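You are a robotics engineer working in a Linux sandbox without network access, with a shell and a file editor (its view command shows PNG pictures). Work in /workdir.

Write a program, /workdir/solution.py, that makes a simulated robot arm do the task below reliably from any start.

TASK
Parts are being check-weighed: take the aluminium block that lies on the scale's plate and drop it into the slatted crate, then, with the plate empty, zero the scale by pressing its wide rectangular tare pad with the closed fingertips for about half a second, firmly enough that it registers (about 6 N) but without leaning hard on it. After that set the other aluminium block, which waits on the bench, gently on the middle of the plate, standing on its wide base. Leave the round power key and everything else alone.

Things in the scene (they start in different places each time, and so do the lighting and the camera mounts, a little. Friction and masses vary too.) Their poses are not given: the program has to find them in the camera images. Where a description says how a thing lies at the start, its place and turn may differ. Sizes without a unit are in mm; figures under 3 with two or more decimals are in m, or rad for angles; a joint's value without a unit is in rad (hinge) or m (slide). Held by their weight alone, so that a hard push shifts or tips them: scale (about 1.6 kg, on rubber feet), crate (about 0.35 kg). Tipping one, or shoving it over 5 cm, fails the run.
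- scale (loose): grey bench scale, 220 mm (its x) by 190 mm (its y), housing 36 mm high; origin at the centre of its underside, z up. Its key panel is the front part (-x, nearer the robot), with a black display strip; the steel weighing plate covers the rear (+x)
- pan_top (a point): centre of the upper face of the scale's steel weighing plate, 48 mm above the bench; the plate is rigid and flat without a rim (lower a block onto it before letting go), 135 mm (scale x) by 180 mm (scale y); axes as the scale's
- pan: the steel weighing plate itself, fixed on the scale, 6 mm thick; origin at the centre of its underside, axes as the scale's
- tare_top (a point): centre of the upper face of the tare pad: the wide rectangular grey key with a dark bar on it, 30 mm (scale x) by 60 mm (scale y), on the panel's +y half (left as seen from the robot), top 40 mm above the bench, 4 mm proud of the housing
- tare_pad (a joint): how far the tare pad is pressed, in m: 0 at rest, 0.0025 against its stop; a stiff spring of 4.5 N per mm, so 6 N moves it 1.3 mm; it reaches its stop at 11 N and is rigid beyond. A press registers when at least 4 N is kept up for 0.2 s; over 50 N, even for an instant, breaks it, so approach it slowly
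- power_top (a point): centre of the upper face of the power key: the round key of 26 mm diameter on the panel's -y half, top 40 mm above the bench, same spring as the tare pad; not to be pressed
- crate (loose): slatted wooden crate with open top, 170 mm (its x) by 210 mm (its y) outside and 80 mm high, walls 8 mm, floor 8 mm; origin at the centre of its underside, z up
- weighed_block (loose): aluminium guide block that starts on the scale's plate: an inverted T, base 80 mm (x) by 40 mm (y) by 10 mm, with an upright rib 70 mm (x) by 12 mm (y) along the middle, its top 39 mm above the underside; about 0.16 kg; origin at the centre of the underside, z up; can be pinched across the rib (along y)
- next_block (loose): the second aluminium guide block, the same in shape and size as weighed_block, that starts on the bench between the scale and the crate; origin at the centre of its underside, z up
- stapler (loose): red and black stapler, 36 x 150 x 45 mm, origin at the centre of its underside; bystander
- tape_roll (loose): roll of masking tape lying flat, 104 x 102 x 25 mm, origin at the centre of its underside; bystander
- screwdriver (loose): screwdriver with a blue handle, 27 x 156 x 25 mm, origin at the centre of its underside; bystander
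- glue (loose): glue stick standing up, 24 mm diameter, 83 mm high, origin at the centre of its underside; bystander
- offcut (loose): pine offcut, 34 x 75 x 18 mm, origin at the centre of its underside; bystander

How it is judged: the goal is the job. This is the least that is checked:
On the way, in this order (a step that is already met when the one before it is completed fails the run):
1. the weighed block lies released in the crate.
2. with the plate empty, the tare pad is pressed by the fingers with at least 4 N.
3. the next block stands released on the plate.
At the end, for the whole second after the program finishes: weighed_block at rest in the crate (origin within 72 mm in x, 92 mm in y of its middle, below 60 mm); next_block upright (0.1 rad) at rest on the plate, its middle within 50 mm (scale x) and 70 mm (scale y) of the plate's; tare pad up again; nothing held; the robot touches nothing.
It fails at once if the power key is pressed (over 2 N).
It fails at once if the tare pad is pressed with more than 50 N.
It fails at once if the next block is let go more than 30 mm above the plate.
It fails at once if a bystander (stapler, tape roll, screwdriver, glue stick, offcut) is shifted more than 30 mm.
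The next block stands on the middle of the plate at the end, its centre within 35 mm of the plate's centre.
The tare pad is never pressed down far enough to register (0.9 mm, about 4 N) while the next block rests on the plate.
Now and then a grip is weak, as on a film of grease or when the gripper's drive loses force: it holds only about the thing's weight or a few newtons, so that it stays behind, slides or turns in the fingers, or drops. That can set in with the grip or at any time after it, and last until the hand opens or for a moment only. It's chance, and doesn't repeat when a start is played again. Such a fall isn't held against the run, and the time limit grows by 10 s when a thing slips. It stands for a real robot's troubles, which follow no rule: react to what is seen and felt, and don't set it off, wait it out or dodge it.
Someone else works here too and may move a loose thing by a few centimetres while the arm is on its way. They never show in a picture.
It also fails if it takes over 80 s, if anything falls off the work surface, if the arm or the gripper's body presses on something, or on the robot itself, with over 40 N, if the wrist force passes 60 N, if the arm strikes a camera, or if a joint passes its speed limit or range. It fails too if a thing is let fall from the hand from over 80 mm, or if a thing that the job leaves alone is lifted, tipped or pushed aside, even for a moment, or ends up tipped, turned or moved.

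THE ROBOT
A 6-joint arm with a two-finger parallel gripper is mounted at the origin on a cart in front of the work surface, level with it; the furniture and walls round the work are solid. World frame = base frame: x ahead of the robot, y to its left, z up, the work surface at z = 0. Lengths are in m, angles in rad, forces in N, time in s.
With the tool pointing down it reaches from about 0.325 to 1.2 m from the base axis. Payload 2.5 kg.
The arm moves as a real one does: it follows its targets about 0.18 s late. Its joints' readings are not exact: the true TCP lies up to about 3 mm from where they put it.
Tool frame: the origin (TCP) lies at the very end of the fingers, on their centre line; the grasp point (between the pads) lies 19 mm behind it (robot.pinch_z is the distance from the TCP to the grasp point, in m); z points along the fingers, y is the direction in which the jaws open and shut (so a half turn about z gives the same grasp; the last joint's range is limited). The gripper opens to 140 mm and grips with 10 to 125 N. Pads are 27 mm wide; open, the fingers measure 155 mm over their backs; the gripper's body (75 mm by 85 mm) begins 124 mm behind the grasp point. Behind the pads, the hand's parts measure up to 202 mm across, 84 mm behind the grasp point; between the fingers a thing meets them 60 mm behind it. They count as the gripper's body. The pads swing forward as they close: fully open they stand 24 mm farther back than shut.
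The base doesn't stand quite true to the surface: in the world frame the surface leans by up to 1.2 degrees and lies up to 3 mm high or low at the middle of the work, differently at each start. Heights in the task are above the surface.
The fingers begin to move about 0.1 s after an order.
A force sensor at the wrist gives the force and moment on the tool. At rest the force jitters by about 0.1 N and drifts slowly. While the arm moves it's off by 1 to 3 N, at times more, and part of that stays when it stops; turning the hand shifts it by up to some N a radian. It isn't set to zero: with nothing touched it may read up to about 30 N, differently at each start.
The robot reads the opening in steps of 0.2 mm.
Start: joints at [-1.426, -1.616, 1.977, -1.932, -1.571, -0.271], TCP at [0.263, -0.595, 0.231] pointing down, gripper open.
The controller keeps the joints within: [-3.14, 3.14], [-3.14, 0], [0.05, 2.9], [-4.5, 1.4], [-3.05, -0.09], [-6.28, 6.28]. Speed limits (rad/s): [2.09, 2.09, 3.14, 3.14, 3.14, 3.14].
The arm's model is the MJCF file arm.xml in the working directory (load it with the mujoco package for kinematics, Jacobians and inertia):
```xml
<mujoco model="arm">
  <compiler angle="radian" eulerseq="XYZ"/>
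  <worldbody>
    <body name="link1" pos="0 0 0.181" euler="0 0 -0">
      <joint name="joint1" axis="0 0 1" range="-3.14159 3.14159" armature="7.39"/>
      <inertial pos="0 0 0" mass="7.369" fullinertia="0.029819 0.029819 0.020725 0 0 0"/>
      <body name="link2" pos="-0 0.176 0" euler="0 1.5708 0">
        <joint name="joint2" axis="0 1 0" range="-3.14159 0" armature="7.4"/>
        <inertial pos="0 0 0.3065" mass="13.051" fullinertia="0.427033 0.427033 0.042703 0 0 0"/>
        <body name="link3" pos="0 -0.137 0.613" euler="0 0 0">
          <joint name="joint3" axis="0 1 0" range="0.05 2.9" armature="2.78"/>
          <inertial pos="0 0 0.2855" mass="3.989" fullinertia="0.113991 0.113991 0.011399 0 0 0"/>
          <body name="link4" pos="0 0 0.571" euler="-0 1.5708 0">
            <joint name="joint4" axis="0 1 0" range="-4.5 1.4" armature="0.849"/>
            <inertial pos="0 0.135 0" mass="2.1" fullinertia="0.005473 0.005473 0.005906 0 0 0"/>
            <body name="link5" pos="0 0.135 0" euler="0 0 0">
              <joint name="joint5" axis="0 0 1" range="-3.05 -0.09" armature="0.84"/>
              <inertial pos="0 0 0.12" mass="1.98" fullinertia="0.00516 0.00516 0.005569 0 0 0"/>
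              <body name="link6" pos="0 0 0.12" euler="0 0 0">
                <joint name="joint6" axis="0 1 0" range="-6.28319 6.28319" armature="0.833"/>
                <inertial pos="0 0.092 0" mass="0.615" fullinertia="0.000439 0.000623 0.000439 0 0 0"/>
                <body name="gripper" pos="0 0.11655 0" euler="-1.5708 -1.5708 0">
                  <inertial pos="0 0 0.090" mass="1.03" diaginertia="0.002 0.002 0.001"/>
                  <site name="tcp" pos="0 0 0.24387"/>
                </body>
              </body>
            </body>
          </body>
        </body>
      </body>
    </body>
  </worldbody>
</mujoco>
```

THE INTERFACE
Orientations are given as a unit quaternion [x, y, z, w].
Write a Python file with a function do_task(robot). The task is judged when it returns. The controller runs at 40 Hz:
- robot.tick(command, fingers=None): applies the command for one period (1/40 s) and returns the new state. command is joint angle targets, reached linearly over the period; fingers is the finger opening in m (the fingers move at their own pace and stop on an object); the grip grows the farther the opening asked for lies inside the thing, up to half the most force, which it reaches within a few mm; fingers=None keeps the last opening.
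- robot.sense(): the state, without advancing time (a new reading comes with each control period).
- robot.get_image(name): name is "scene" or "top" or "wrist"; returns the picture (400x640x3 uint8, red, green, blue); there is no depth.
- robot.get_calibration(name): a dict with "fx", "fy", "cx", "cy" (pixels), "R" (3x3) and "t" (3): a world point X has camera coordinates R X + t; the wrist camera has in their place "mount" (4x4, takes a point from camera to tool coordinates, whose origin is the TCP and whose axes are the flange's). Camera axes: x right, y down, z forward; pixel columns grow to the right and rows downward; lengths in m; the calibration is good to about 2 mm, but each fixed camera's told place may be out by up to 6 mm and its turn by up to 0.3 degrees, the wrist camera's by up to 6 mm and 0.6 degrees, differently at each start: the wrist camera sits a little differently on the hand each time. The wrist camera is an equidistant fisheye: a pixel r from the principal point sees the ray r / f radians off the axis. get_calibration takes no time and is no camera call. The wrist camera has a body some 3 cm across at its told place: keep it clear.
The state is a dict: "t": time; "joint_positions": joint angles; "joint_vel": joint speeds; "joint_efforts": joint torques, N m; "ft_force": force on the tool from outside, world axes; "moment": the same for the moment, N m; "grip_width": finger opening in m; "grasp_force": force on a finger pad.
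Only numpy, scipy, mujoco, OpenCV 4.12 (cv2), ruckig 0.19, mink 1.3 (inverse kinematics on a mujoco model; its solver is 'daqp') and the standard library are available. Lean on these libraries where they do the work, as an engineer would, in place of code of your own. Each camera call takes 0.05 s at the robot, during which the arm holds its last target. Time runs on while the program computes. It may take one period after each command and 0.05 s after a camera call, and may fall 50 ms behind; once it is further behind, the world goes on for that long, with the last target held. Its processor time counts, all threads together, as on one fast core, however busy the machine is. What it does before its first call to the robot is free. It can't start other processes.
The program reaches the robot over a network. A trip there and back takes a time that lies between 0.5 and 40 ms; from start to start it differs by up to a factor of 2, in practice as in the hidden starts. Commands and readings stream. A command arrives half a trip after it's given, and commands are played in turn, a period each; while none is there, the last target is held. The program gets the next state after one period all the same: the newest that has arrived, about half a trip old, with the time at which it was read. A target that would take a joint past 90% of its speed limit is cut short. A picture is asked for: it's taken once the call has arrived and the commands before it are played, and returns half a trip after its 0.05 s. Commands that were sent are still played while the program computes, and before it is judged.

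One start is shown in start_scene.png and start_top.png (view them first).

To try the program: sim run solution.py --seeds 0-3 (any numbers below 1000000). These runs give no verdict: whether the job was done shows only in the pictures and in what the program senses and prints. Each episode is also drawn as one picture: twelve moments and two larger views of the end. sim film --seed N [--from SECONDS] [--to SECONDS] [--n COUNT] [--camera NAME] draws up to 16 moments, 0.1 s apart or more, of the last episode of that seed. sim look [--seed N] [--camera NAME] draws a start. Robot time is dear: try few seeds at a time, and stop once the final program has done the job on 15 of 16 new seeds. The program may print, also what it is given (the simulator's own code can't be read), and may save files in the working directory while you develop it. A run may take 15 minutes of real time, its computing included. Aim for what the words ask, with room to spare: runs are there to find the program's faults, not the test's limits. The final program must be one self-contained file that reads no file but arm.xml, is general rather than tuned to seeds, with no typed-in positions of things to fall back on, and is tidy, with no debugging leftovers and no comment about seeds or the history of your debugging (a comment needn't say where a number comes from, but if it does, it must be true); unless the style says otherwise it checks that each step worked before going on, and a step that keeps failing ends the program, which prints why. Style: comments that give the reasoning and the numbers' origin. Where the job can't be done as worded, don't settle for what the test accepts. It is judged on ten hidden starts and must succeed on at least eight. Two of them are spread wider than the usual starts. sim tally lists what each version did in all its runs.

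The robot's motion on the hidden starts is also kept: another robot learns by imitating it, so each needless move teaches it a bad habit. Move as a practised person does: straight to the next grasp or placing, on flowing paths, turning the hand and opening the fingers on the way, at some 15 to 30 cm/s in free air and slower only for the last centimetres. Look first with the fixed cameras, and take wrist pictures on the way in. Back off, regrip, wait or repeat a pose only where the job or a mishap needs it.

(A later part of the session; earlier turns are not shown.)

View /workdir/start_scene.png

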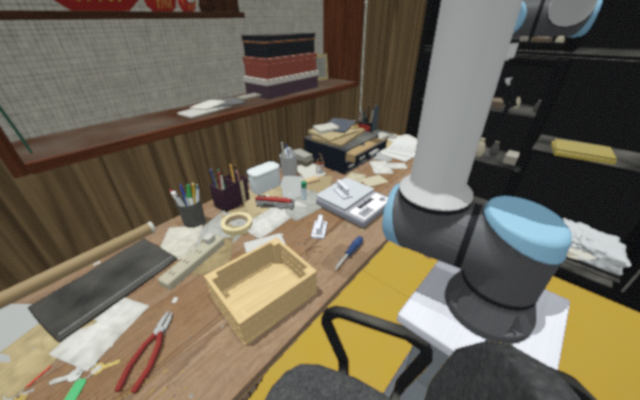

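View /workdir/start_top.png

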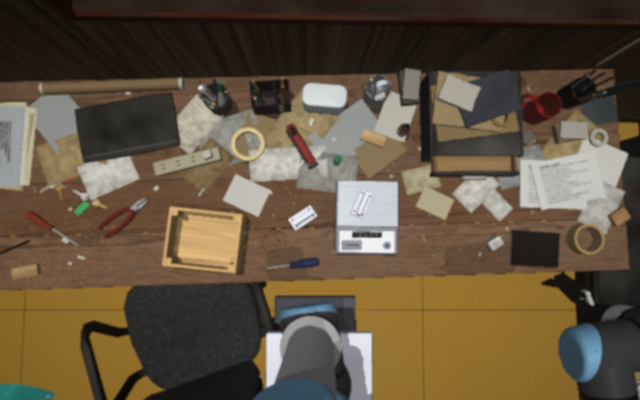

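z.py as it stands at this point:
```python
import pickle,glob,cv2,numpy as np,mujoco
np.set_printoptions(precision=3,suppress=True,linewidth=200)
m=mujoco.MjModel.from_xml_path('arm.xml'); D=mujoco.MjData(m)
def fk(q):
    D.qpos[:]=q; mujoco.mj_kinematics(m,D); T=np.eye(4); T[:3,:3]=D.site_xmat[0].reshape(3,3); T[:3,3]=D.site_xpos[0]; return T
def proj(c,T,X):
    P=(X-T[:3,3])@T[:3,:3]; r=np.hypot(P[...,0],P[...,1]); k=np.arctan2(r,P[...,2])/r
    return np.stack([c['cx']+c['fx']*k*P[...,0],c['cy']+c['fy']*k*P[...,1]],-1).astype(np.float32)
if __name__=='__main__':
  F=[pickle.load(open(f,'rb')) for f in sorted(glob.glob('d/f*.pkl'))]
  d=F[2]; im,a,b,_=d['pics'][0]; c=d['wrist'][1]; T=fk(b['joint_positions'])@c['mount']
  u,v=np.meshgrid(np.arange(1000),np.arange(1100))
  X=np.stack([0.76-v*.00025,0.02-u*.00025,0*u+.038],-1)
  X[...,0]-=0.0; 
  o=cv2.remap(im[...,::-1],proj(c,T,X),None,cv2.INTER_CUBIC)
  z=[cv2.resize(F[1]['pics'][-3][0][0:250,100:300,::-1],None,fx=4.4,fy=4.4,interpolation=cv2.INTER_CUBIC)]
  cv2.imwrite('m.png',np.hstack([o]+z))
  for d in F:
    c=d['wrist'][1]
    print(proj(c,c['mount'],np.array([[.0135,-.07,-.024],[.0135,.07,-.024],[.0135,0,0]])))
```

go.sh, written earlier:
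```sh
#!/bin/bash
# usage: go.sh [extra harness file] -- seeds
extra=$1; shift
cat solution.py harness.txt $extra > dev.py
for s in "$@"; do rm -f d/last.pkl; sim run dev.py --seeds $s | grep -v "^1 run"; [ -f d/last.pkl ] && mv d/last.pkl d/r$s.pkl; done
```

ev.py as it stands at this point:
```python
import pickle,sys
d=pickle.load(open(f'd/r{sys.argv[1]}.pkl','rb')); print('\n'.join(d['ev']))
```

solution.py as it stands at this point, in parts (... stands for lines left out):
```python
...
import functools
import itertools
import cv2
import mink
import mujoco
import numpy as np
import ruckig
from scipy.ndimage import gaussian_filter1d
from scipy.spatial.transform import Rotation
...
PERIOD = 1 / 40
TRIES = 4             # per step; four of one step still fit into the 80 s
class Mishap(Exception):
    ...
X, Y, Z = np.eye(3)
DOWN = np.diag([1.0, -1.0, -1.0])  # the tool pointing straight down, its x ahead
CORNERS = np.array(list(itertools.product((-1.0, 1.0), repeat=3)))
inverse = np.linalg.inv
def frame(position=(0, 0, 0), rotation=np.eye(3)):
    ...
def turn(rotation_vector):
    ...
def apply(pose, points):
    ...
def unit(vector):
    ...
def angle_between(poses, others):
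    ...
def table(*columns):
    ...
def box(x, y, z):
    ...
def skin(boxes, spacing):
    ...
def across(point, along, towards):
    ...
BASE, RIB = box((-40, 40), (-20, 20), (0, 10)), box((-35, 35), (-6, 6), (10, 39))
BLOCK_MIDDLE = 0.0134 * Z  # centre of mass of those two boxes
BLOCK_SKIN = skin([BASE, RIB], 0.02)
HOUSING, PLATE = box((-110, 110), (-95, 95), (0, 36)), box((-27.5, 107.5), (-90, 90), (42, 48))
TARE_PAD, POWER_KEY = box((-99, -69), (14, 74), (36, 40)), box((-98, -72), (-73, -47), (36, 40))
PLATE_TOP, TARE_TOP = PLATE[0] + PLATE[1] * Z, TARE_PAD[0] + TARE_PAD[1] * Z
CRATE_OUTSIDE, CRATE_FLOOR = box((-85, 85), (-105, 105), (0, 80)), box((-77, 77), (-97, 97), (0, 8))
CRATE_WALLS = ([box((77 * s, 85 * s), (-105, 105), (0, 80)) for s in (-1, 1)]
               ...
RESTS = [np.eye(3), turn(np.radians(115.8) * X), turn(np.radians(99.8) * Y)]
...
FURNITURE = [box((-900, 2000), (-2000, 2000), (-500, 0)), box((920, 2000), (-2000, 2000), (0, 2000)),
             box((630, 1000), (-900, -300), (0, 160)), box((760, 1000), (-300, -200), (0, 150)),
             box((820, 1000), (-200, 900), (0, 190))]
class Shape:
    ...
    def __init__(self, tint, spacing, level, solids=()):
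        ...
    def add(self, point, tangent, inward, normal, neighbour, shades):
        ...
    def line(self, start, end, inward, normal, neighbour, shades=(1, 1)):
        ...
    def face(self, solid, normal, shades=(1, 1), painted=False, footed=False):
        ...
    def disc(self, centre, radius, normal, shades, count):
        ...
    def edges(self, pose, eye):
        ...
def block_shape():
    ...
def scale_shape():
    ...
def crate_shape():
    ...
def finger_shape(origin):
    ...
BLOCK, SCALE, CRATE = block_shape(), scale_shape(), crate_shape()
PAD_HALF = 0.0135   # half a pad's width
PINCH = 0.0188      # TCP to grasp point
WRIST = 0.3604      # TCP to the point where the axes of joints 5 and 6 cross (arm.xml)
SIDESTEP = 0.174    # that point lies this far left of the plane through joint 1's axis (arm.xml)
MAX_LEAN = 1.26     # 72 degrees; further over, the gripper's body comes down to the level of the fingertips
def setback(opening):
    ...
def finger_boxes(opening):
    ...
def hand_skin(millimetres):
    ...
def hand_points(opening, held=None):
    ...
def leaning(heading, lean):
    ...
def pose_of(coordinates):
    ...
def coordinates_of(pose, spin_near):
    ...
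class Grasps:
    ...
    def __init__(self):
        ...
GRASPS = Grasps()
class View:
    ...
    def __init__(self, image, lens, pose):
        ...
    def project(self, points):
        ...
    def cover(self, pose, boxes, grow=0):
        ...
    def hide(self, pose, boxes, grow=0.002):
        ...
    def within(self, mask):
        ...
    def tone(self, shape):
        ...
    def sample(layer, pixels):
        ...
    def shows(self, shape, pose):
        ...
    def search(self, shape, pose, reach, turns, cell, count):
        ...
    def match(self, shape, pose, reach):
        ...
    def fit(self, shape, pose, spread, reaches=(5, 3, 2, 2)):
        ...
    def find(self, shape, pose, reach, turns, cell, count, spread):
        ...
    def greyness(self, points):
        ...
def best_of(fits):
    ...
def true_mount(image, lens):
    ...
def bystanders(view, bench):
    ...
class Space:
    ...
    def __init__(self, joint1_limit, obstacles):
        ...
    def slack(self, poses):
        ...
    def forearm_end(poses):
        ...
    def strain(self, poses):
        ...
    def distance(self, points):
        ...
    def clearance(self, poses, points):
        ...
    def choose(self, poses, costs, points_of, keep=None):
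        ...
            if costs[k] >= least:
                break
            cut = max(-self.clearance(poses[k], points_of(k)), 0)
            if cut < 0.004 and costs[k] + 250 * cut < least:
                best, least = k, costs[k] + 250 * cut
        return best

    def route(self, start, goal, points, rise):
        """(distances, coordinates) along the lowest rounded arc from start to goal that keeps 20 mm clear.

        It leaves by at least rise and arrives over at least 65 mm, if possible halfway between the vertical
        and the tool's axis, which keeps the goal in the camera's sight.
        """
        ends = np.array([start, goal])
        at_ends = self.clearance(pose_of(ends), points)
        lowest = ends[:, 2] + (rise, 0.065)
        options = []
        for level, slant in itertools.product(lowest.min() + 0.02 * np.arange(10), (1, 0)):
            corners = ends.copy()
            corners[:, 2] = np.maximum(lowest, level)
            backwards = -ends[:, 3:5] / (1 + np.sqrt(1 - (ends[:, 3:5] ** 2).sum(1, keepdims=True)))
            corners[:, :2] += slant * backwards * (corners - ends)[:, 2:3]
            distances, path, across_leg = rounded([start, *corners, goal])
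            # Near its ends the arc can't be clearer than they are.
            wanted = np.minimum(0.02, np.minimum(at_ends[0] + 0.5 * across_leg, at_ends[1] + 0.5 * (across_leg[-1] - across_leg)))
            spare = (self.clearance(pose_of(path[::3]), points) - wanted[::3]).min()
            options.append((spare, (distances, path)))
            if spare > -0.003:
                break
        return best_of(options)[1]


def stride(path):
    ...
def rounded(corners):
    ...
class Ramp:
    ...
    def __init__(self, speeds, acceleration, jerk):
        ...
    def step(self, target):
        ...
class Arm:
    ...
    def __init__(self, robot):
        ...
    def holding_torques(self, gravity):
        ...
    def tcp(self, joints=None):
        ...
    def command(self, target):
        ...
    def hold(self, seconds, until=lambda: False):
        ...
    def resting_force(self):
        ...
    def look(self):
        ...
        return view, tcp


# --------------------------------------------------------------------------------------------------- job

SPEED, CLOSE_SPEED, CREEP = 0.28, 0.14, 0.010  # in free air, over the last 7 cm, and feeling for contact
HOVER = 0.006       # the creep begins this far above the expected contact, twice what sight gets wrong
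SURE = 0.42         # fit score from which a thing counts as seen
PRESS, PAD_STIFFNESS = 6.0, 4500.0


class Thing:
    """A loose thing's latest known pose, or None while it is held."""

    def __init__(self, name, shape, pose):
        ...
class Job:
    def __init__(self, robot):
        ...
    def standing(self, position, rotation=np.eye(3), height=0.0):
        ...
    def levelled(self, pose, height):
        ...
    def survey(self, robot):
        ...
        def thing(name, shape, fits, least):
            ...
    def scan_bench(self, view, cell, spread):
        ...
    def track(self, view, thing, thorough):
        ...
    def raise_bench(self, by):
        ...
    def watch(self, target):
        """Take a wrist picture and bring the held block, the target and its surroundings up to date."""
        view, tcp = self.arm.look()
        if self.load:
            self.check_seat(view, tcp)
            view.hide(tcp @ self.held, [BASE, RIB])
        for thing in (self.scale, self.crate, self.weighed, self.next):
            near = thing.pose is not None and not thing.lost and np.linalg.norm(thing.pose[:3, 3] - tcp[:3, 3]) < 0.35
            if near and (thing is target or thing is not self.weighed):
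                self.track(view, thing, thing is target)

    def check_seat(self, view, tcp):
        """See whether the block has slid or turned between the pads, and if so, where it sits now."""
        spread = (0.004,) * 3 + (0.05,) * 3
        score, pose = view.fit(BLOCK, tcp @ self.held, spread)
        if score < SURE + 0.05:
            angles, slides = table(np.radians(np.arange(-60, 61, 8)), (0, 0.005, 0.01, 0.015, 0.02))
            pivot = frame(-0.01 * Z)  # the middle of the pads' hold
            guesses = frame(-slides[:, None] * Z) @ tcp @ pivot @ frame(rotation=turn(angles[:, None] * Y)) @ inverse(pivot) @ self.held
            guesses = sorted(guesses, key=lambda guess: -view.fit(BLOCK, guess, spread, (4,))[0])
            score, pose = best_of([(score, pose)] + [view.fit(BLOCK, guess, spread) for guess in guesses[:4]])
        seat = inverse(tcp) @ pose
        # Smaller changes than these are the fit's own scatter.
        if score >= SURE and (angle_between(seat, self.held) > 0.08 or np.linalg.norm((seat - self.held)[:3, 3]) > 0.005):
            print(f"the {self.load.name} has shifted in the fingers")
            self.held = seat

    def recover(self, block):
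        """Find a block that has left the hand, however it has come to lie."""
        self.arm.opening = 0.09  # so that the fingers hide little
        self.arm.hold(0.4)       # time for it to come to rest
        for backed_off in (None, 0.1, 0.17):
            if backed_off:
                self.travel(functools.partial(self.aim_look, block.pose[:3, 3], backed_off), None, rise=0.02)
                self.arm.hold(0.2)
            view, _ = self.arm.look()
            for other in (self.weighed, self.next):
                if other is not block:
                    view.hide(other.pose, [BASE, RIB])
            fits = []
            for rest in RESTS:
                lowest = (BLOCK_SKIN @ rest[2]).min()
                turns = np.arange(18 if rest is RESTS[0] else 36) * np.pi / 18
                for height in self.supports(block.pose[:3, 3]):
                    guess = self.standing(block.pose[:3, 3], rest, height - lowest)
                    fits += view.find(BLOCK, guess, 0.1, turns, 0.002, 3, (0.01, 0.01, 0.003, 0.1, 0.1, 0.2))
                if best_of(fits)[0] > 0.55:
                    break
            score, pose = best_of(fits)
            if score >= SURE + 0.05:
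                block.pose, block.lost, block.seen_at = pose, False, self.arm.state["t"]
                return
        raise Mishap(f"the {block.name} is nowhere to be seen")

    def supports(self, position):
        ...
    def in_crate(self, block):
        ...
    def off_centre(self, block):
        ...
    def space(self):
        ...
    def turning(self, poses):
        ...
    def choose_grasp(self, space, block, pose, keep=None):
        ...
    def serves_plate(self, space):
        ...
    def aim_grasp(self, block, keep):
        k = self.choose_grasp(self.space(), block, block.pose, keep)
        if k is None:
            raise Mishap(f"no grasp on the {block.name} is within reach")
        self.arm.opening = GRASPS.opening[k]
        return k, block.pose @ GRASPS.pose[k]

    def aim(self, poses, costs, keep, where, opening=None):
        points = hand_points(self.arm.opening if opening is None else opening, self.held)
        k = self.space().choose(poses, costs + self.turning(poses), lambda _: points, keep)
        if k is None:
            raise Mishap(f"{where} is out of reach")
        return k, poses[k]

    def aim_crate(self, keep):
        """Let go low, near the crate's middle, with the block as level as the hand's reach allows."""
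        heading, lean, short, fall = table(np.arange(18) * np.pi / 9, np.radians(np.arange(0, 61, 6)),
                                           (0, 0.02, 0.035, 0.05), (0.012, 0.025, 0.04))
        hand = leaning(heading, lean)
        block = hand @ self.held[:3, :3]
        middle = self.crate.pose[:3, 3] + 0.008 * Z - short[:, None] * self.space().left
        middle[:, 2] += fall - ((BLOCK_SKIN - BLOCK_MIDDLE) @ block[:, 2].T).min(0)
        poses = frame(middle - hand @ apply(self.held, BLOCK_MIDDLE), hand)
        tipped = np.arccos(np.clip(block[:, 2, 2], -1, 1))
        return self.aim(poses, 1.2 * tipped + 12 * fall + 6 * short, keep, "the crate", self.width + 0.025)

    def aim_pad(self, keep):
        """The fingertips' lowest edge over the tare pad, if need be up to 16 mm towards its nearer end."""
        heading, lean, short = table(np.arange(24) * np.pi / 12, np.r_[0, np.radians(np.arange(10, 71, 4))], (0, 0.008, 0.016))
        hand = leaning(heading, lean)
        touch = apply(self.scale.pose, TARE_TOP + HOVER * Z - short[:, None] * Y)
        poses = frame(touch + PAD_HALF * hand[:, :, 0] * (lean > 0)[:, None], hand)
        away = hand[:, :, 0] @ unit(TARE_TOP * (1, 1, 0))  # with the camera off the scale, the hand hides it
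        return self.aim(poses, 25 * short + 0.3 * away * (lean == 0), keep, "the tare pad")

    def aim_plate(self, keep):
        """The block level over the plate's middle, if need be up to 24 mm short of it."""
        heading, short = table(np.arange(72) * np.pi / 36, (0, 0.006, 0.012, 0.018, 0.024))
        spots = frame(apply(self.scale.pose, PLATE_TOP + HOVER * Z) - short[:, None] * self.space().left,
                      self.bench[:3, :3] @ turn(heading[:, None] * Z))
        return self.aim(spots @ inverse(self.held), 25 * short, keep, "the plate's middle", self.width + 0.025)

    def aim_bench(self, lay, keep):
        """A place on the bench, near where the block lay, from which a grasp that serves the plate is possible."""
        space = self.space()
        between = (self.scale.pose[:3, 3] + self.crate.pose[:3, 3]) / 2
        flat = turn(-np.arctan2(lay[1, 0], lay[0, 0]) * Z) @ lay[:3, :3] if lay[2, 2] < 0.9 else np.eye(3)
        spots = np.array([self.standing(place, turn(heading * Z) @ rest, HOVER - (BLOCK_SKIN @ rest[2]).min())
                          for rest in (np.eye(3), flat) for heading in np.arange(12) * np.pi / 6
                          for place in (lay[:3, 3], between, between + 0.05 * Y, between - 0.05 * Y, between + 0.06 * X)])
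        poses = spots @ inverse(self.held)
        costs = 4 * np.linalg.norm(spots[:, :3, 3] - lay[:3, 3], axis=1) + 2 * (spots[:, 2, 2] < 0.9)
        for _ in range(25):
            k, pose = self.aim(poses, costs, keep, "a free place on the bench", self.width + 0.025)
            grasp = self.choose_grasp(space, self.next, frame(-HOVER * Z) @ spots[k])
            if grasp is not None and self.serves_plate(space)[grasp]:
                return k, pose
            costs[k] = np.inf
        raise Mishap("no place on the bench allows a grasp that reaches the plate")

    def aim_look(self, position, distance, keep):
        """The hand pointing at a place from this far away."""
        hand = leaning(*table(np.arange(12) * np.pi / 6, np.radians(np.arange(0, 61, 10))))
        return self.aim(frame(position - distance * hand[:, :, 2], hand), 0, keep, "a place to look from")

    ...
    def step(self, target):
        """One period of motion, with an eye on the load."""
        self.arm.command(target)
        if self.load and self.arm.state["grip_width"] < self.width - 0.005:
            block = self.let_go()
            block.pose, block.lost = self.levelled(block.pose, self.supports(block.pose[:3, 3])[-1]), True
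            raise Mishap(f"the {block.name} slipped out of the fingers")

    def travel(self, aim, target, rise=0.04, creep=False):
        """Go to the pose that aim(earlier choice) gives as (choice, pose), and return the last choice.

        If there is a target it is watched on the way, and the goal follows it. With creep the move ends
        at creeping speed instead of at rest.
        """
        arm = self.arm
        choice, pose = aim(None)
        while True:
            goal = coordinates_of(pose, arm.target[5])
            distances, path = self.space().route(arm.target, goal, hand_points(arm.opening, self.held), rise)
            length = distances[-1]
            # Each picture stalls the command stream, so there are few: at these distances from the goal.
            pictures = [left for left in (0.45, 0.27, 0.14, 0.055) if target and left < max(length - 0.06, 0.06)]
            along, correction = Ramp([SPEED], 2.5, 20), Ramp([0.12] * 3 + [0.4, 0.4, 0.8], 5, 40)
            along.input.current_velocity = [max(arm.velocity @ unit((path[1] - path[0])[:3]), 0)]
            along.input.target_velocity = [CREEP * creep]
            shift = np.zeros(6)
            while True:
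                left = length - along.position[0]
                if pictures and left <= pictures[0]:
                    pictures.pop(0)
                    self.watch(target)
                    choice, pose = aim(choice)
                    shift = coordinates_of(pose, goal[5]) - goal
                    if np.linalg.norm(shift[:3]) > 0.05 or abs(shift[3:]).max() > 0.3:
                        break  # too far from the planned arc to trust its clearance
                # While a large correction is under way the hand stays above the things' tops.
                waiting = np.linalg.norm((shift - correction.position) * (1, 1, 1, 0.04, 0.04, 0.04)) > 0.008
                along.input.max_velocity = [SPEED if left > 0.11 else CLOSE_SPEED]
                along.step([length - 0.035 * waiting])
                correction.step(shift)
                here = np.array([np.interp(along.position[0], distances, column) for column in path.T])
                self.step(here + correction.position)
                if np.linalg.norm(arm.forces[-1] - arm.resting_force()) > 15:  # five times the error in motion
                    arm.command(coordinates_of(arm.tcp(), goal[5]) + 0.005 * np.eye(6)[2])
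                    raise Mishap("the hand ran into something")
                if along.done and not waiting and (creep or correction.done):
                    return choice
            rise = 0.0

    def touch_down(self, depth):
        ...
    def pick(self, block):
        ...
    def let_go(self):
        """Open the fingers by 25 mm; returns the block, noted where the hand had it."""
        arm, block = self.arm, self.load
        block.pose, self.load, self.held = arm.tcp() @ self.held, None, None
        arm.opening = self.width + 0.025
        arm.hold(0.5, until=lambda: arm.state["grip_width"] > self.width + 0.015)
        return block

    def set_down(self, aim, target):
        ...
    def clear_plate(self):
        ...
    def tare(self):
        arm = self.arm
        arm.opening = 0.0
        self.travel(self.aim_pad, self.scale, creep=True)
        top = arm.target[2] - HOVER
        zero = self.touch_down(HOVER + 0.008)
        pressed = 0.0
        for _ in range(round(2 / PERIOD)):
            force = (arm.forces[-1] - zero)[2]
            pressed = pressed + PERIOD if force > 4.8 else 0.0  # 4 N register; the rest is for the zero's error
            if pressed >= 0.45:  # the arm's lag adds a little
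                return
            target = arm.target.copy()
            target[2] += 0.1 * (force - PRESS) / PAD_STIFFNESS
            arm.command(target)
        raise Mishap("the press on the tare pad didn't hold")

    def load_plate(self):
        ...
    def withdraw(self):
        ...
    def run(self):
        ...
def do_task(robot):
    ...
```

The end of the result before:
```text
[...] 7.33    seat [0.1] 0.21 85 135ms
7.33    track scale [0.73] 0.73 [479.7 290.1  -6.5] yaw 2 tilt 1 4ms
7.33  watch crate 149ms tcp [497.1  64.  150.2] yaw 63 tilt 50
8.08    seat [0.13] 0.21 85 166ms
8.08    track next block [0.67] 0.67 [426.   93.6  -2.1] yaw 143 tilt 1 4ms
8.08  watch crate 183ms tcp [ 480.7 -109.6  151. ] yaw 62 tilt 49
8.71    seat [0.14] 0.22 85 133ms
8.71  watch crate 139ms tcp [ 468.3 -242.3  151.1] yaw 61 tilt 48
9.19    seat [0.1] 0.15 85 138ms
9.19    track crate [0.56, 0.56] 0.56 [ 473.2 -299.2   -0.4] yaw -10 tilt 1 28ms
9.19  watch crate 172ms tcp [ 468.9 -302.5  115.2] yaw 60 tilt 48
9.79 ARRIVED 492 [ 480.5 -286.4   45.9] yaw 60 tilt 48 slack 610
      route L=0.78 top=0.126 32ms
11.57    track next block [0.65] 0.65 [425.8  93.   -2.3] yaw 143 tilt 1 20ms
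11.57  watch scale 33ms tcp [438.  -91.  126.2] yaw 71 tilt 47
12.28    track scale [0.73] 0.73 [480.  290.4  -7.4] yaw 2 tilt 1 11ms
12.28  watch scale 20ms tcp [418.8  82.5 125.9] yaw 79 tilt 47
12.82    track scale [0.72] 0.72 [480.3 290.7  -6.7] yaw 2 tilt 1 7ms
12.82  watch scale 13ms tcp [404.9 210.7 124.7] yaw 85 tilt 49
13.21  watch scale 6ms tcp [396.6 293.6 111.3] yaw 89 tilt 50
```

```bash
cd /workdir; sim film --seed 0 --from 7.6 --to 11.8 --n 16 --camera wrist; sim film --seed 3 --from 5.2 --to 13.6 --n 16 --camera wrist
```

View /workdir/pics/film_11_0.png

```text
picture: /workdir/pics/part_4_0.png
picture: /workdir/pics/part_5_3.png
```

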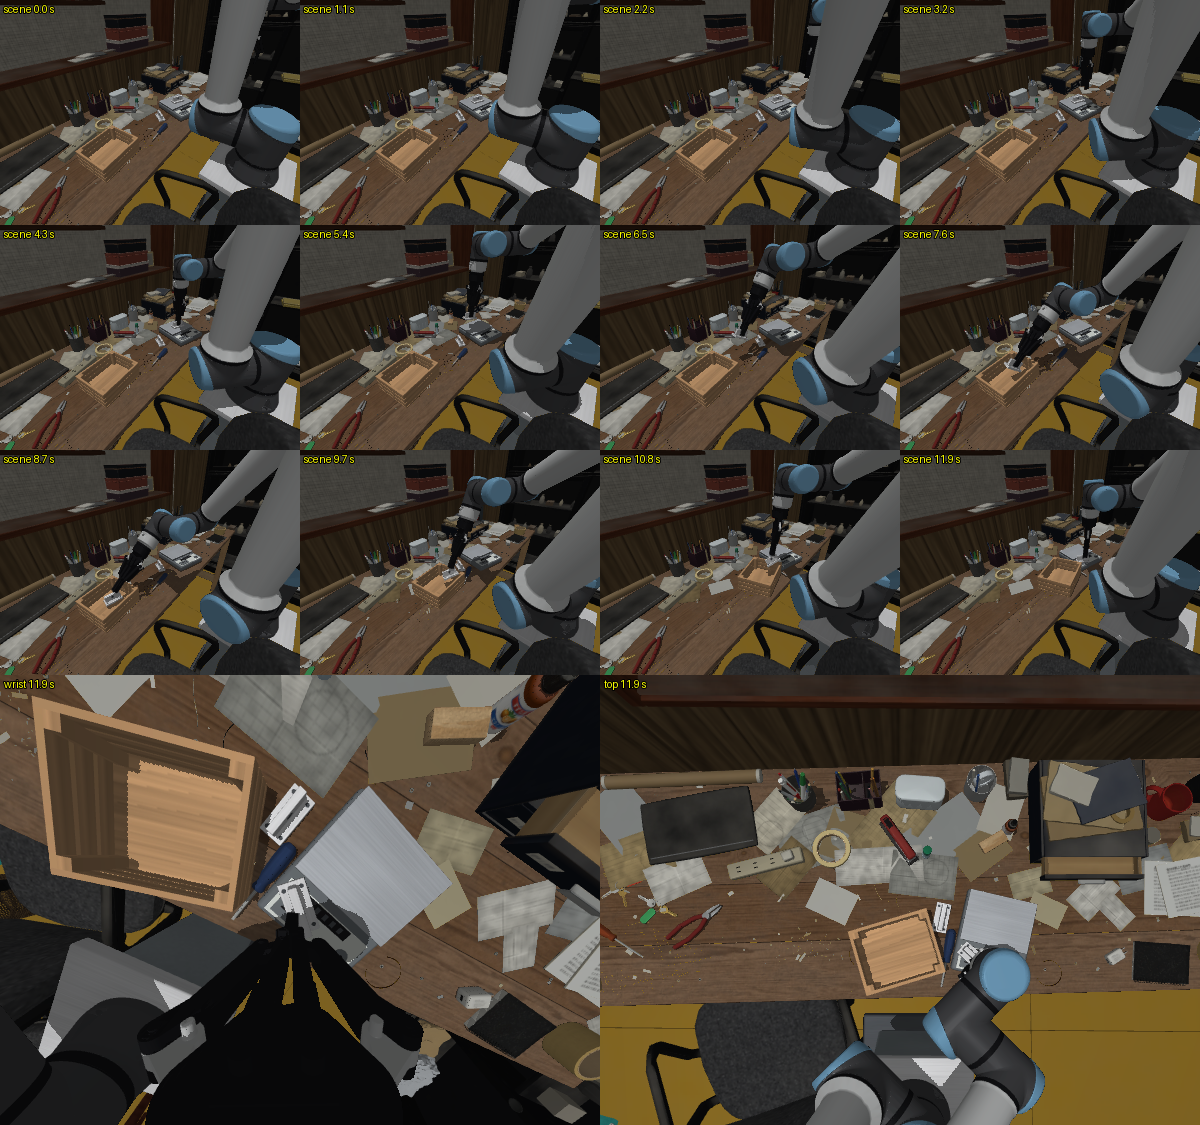

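View /workdir/pics/part_5_3.png

```bash
cd /workdir; cat > vw.py <<'E'
import pickle,sys,cv2,numpy as np
from solution import *
from z import fk
d=pickle.load(open(f'd/r{sys.argv[1]}.pkl','rb')); sel=[int(a) for a in sys.argv[2:]]
V={v[0]:v for v in d['views']}; out=[]
for k,(n,im,a,b,_) in enumerate(d['pics']):
    if n!='wrist' or (sel and k not in sel) or k==0: continue
    T=fk(b['joint_positions']-.05*(b['joint_positions']-a['joint_positions'])/(b['t']-a['t'])); v=View(im,d['cal_wrist'],T@d['mount'])
    s=2 if sel else 1; x0,y0,w,h=(125,70,360,300) if sel else (80,30,470,340)
    o=cv2.resize(im[y0:y0+h,x0:x0+w,::-1],None,fx=s,fy=s,interpolation=cv2.INTER_CUBIC)
    if k in V:
        for name,p in V[k][1]+[('held',None if V[k][2] is None else T@V[k][2])]:
            if p is not None:
                for q in (v.project({'scale':SCALE,'crate':CRATE}.get(name,BLOCK).edges(p,v.eye)[0])-(x0,y0)+.5)*s-.5: cv2.circle(o,tuple(np.int32(np.round(q))),s-1,(0,0,255),-1)
    cv2.putText(o,f"{k} {b['t']:.1f}",(5,15),0,.5,(0,255,255),2); out.append(o)
n=2 if sel and len(out)<5 else 3 if sel else 4
out+=[0*out[0]]*(-len(out)%n)
cv2.imwrite('m.png',np.vstack([np.hstack(out[i:i+n]) for i in range(0,len(out),n)]))
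E
python3 vw.py 3 5 6 9 10
```

View /workdir/m.png

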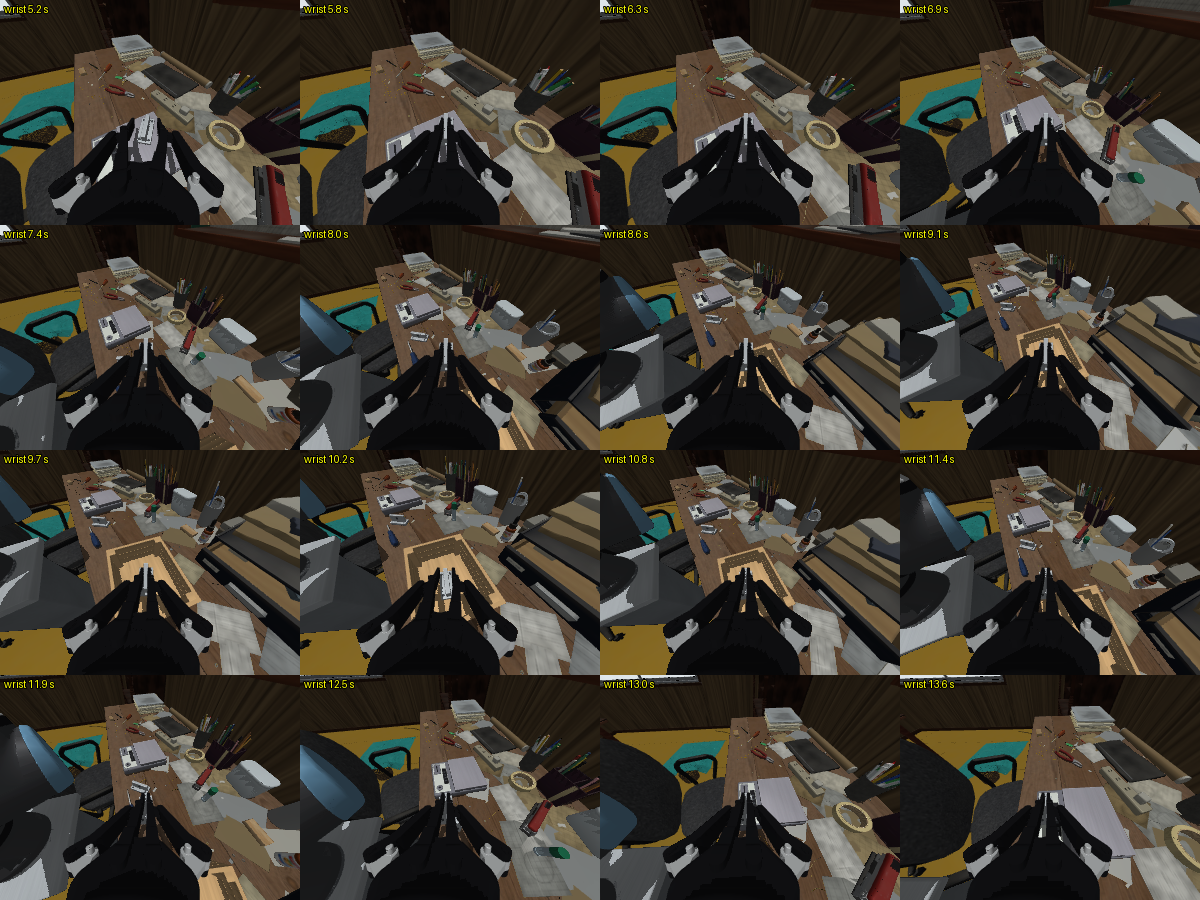

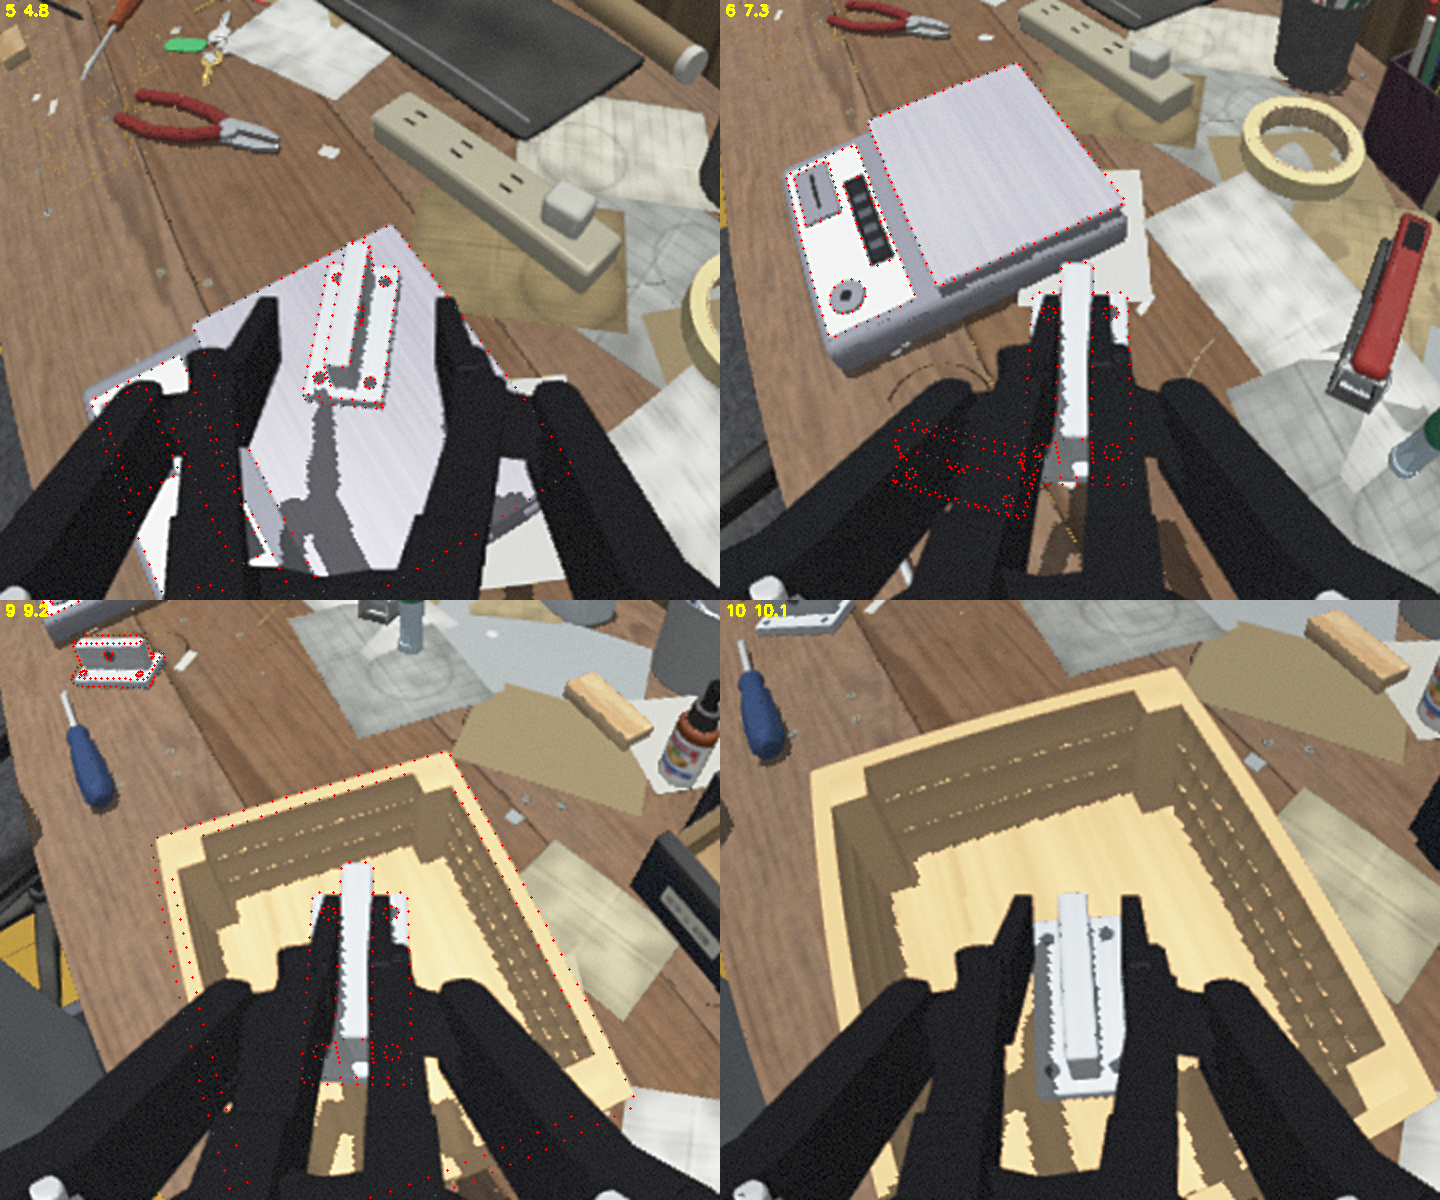

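```bash
cd /workdir; python3 - <<'E'
import re
s=open('solution.py').read()
a=s.index("    def check_seat"); b=s.index("    def recover")
s=s[:a]+s[b:]
s=s.replace("            self.check_seat(view, tcp)\n","")
s=s.replace("bring the held block, the target and","bring the target and")
s=s.replace("        self.arm.opening = GRASPS.opening[k]\n        return k, block.pose @ GRASPS.pose[k]","        return k, block.pose @ GRASPS.pose[k], GRASPS.opening[k]")
s=s.replace('''    def aim(self, poses, costs, keep, where, opening=None):
        points = hand_points(self.arm.opening if opening is None else opening, self.held)
''','''    def aim(self, poses, costs, keep, where, opening=None):
        """The best of these poses, for fingers at this opening or else holding a block and letting it go."""
        points = hand_points(self.width + RELEASE if opening is None else opening, self.held)
''')
s=s.replace("        return k, poses[k]\n","        return k, poses[k], self.arm.opening if opening is None else opening\n")
s=s.replace(', self.width + 0.025)',')').replace('arm.opening = self.width + 0.025','arm.opening = self.width + RELEASE')
s=s.replace('keep, "the tare pad")','keep, "the tare pad", 0.0)').replace('"a place to look from")','"a place to look from", self.arm.opening)')
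s=s.replace('''            k, pose = self.aim(poses, costs, keep, "a free place on the bench")
''','''            choice = self.aim(poses, costs, keep, "a free place on the bench")
            k = choice[0]
''').replace("                return k, pose\n","                return choice\n")
s=s.replace("choice, pose = aim(None)","choice, pose, opening = aim(None)").replace("choice, pose = aim(choice)","choice, pose, opening = aim(choice)")
s=s.replace("hand_points(arm.opening, self.held), rise)","hand_points(max(arm.opening, opening), self.held))")
s=s.replace("def travel(self, aim, target, rise=0.04, creep=False)","def travel(self, aim, target, creep=False)").replace("            rise = 0.0\n","").replace(", None, rise=0.02)",", None)")
s=s.replace("def route(self, start, goal, points, rise)","def route(self, start, goal, points)").replace("ends[:, 2] + (rise, 0.065)","ends[:, 2] + (0.04 * (at_ends[0] < 0.02), 0.065)")
s=s.replace('''                # While a large correction''','''                if along.position[0] > min(0.09, length - 0.06):  # clear of what the fingers have just left
                    arm.opening = opening
                # While a large correction''')
s=s.replace("        arm.opening = 0.0\n        self.travel(self.aim_pad","        self.travel(self.aim_pad")
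s=s.replace("SURE = 0.42 ","RELEASE = 0.025     # how far the fingers open to let go\nSURE = 0.42 ")
open('solution.py','w').write(s)
E
sed -i "/^wrap('check_seat'/d" harness.txt
cat > x1.txt <<'E'
_sd=Job.set_down
def sd(j,aim,target):
    a=j.arm
    j.travel(aim,target,creep=True); z=j.touch_down(HOVER+.015); a.hold(.4)
    print('after touch',[round((f-z)[2],1).item() for f in a.forces[-20:]])
    for o in (6,4,3,2,1.5,1,.5,1):
        a.opening=j.width-o/1000; a.hold(.3); print(o,a.state['grip_width'],round(a.state['grasp_force'],1),round((a.forces[-1]-z)[2],1))
    for k in range(30):
        a.command(a.target-np.eye(6)[2]*.0002); print(round((a.target[2]-a.tcp()[2,3])*1e3,2),round((a.forces[-1]-z)[2],1),end=' | ')
        if (a.forces[-1]-z)[2]>35: break
    j.let_go()
Job.set_down=sd
def AFTER(spy):
    a=spy.job.arm; q=a.solver.q.copy(); q0=q.copy()
    for k in range(40): q[1]=q0[1]-.25*(1-np.cos(k*np.pi/39))/2; spy.r.tick(q)
    pickle.dump(LOG,open('/workdir/d/last.pkl','wb'))
    while q[0]<0:
        q[0]+=.0025 if q[0]>a.joint1_limit-.03 else .008; s=spy.r.tick(q)
        if q[0]>a.joint1_limit+.01: print(round(s['joint_positions'][0]-a.joint1_limit,3),end=' ',flush=True)
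E
./go.sh x1.txt 0; python3 ev.py 0 | tail -42
```

```text
seed 0: stopped at 17.65 s: the arm or the gripper's body pressed on something with over 40 N (arm upper on office_chair_c0) (17.65 s, 0.11 s of it while the program computed)
  peaks (forces smoothed over 0.04 s; joint_speed as a share of its limit): {'wrist_N': 17.11, 'joint_speed': 0.47}
  printed:
    loading the plate, at 15.2 s: the hand ran into something
    loading the plate, at 15.3 s: the hand ran into something
    loading the plate, at 15.4 s: the hand ran into something
    loading the plate, at 15.4 s: the hand ran into something
    gave up: loading the plate failed 4 times
    -0.01 -0.007 -0.004 -0.001 0.001 0.004 0.007 0.009 0.012 0.014 0.017 0.019 0.022 0.024 
seed 0 drawn, picture: /workdir/pics/film_13_0.png
3.20  watch weighed block 27ms tcp [ 489.4 -237.3  128.4] yaw 62 tilt 0
3.83 ARRIVED 395 [ 499.9 -220.7   62.8] yaw 68 tilt 1 slack 265
4.12 PICKED 0.00927 63.550275564193726
      route L=0.71 top=0.163 60ms
5.42    track next block [0.69] 0.69 [514.4 -50.1  -1.2] yaw 149 tilt 0 8ms
5.42  watch crate 21ms tcp [497.4 -78.3 162.2] yaw 71 tilt 12
6.13    track crate [0.44, 0.48] 0.48 [496.  345.1  -0.6] yaw 7 tilt 1 18ms
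6.13  watch crate 24ms tcp [493.6  89.9 162.2] yaw 75 tilt 28
6.69    track crate [0.46, 0.45] 0.46 [495.8 348.9  -0.4] yaw 7 tilt 1 15ms
6.69  watch crate 25ms tcp [485.5 217.7 161.9] yaw 78 tilt 41
7.12    track crate [0.58, 0.6] 0.6 [499.3 346.1  -0.4] yaw 7 tilt 1 17ms
7.12  watch crate 23ms tcp [486.9 293.  125.8] yaw 80 tilt 47
7.72 ARRIVED 627 [494.1 325.5  59.5] yaw 80 tilt 48 slack 3
      route L=0.63 top=0.119 16ms
9.03    track crate [0.51] 0.51 [499.8 347.5  -0.7] yaw 7 tilt 1 6ms
9.03  watch scale 12ms tcp [475.4 219.5 118.2] yaw 69 tilt 38
9.76    track crate [0.42, 0.62] 0.62 [497.3 340.5  -0.6] yaw 6 tilt 1 16ms
9.76    track next block [0.42, 0.42, 0.31] 0.42 [513.8 -52.6  -1.1] yaw 148 tilt 0 32ms
9.76  watch scale 58ms tcp [444.1  60.7 119. ] yaw 52 tilt 20
10.29    track next block [0.72] 0.72 [514.  -52.5  -0.9] yaw 149 tilt 0 10ms
10.29  watch scale 16ms tcp [422.7 -49.6 119.1] yaw 41 tilt 9
10.72    track scale [0.73] 0.73 [ 474.4 -210.5   -4.1] yaw -14 tilt 1 12ms
10.72    track next block [0.72] 0.72 [514.3 -51.1  -0.7] yaw 149 tilt 0 12ms
10.72  watch scale 36ms tcp [ 407.6 -128.4  108.5] yaw 32 tilt 2
11.32 ARRIVED 102 [ 403.4 -147.9   42.2] yaw 30 tilt 0 slack 217
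11.60 TOUCH mm above expected 5.9
      route L=0.33 top=0.081 4ms
13.30    track scale [0.7] 0.7 [ 474.8 -209.2   -2.8] yaw -14 tilt 0 14ms
13.30    track next block [0.64] 0.64 [515.2 -49.8  -0.5] yaw 149 tilt 0 12ms
13.30  watch next block 37ms tcp [ 411.7 -141.2   70.3] yaw 26 tilt 0
13.85    track scale [0.71] 0.71 [ 474.3 -208.8   -2.5] yaw -14 tilt 0 12ms
13.85    track next block [0.71] 0.71 [514.6 -49.2  -0. ] yaw 149 tilt 0 12ms
13.85  watch next block 34ms tcp [464.2 -95.   80.6] yaw -3 tilt 0
14.26    track scale [0.73] 0.73 [ 473.9 -207.7   -3.5] yaw -14 tilt 0 12ms
14.26    track next block [0.65] 0.65 [515.4 -48.3  -0. ] yaw 149 tilt 0 12ms
14.26  watch next block 33ms tcp [502.  -61.   75.5] yaw -24 tilt 0
14.86 ARRIVED 1172 [515.5 -48.3  15.1] yaw -31 tilt 0 slack 90
15.16 PICKED 0.00927 63.939170837402344
      route L=0.27 top=0.121 12ms
      route L=0.27 top=0.121 12ms
      route L=0.27 top=0.121 12ms
      route L=0.27 top=0.122 12ms
```

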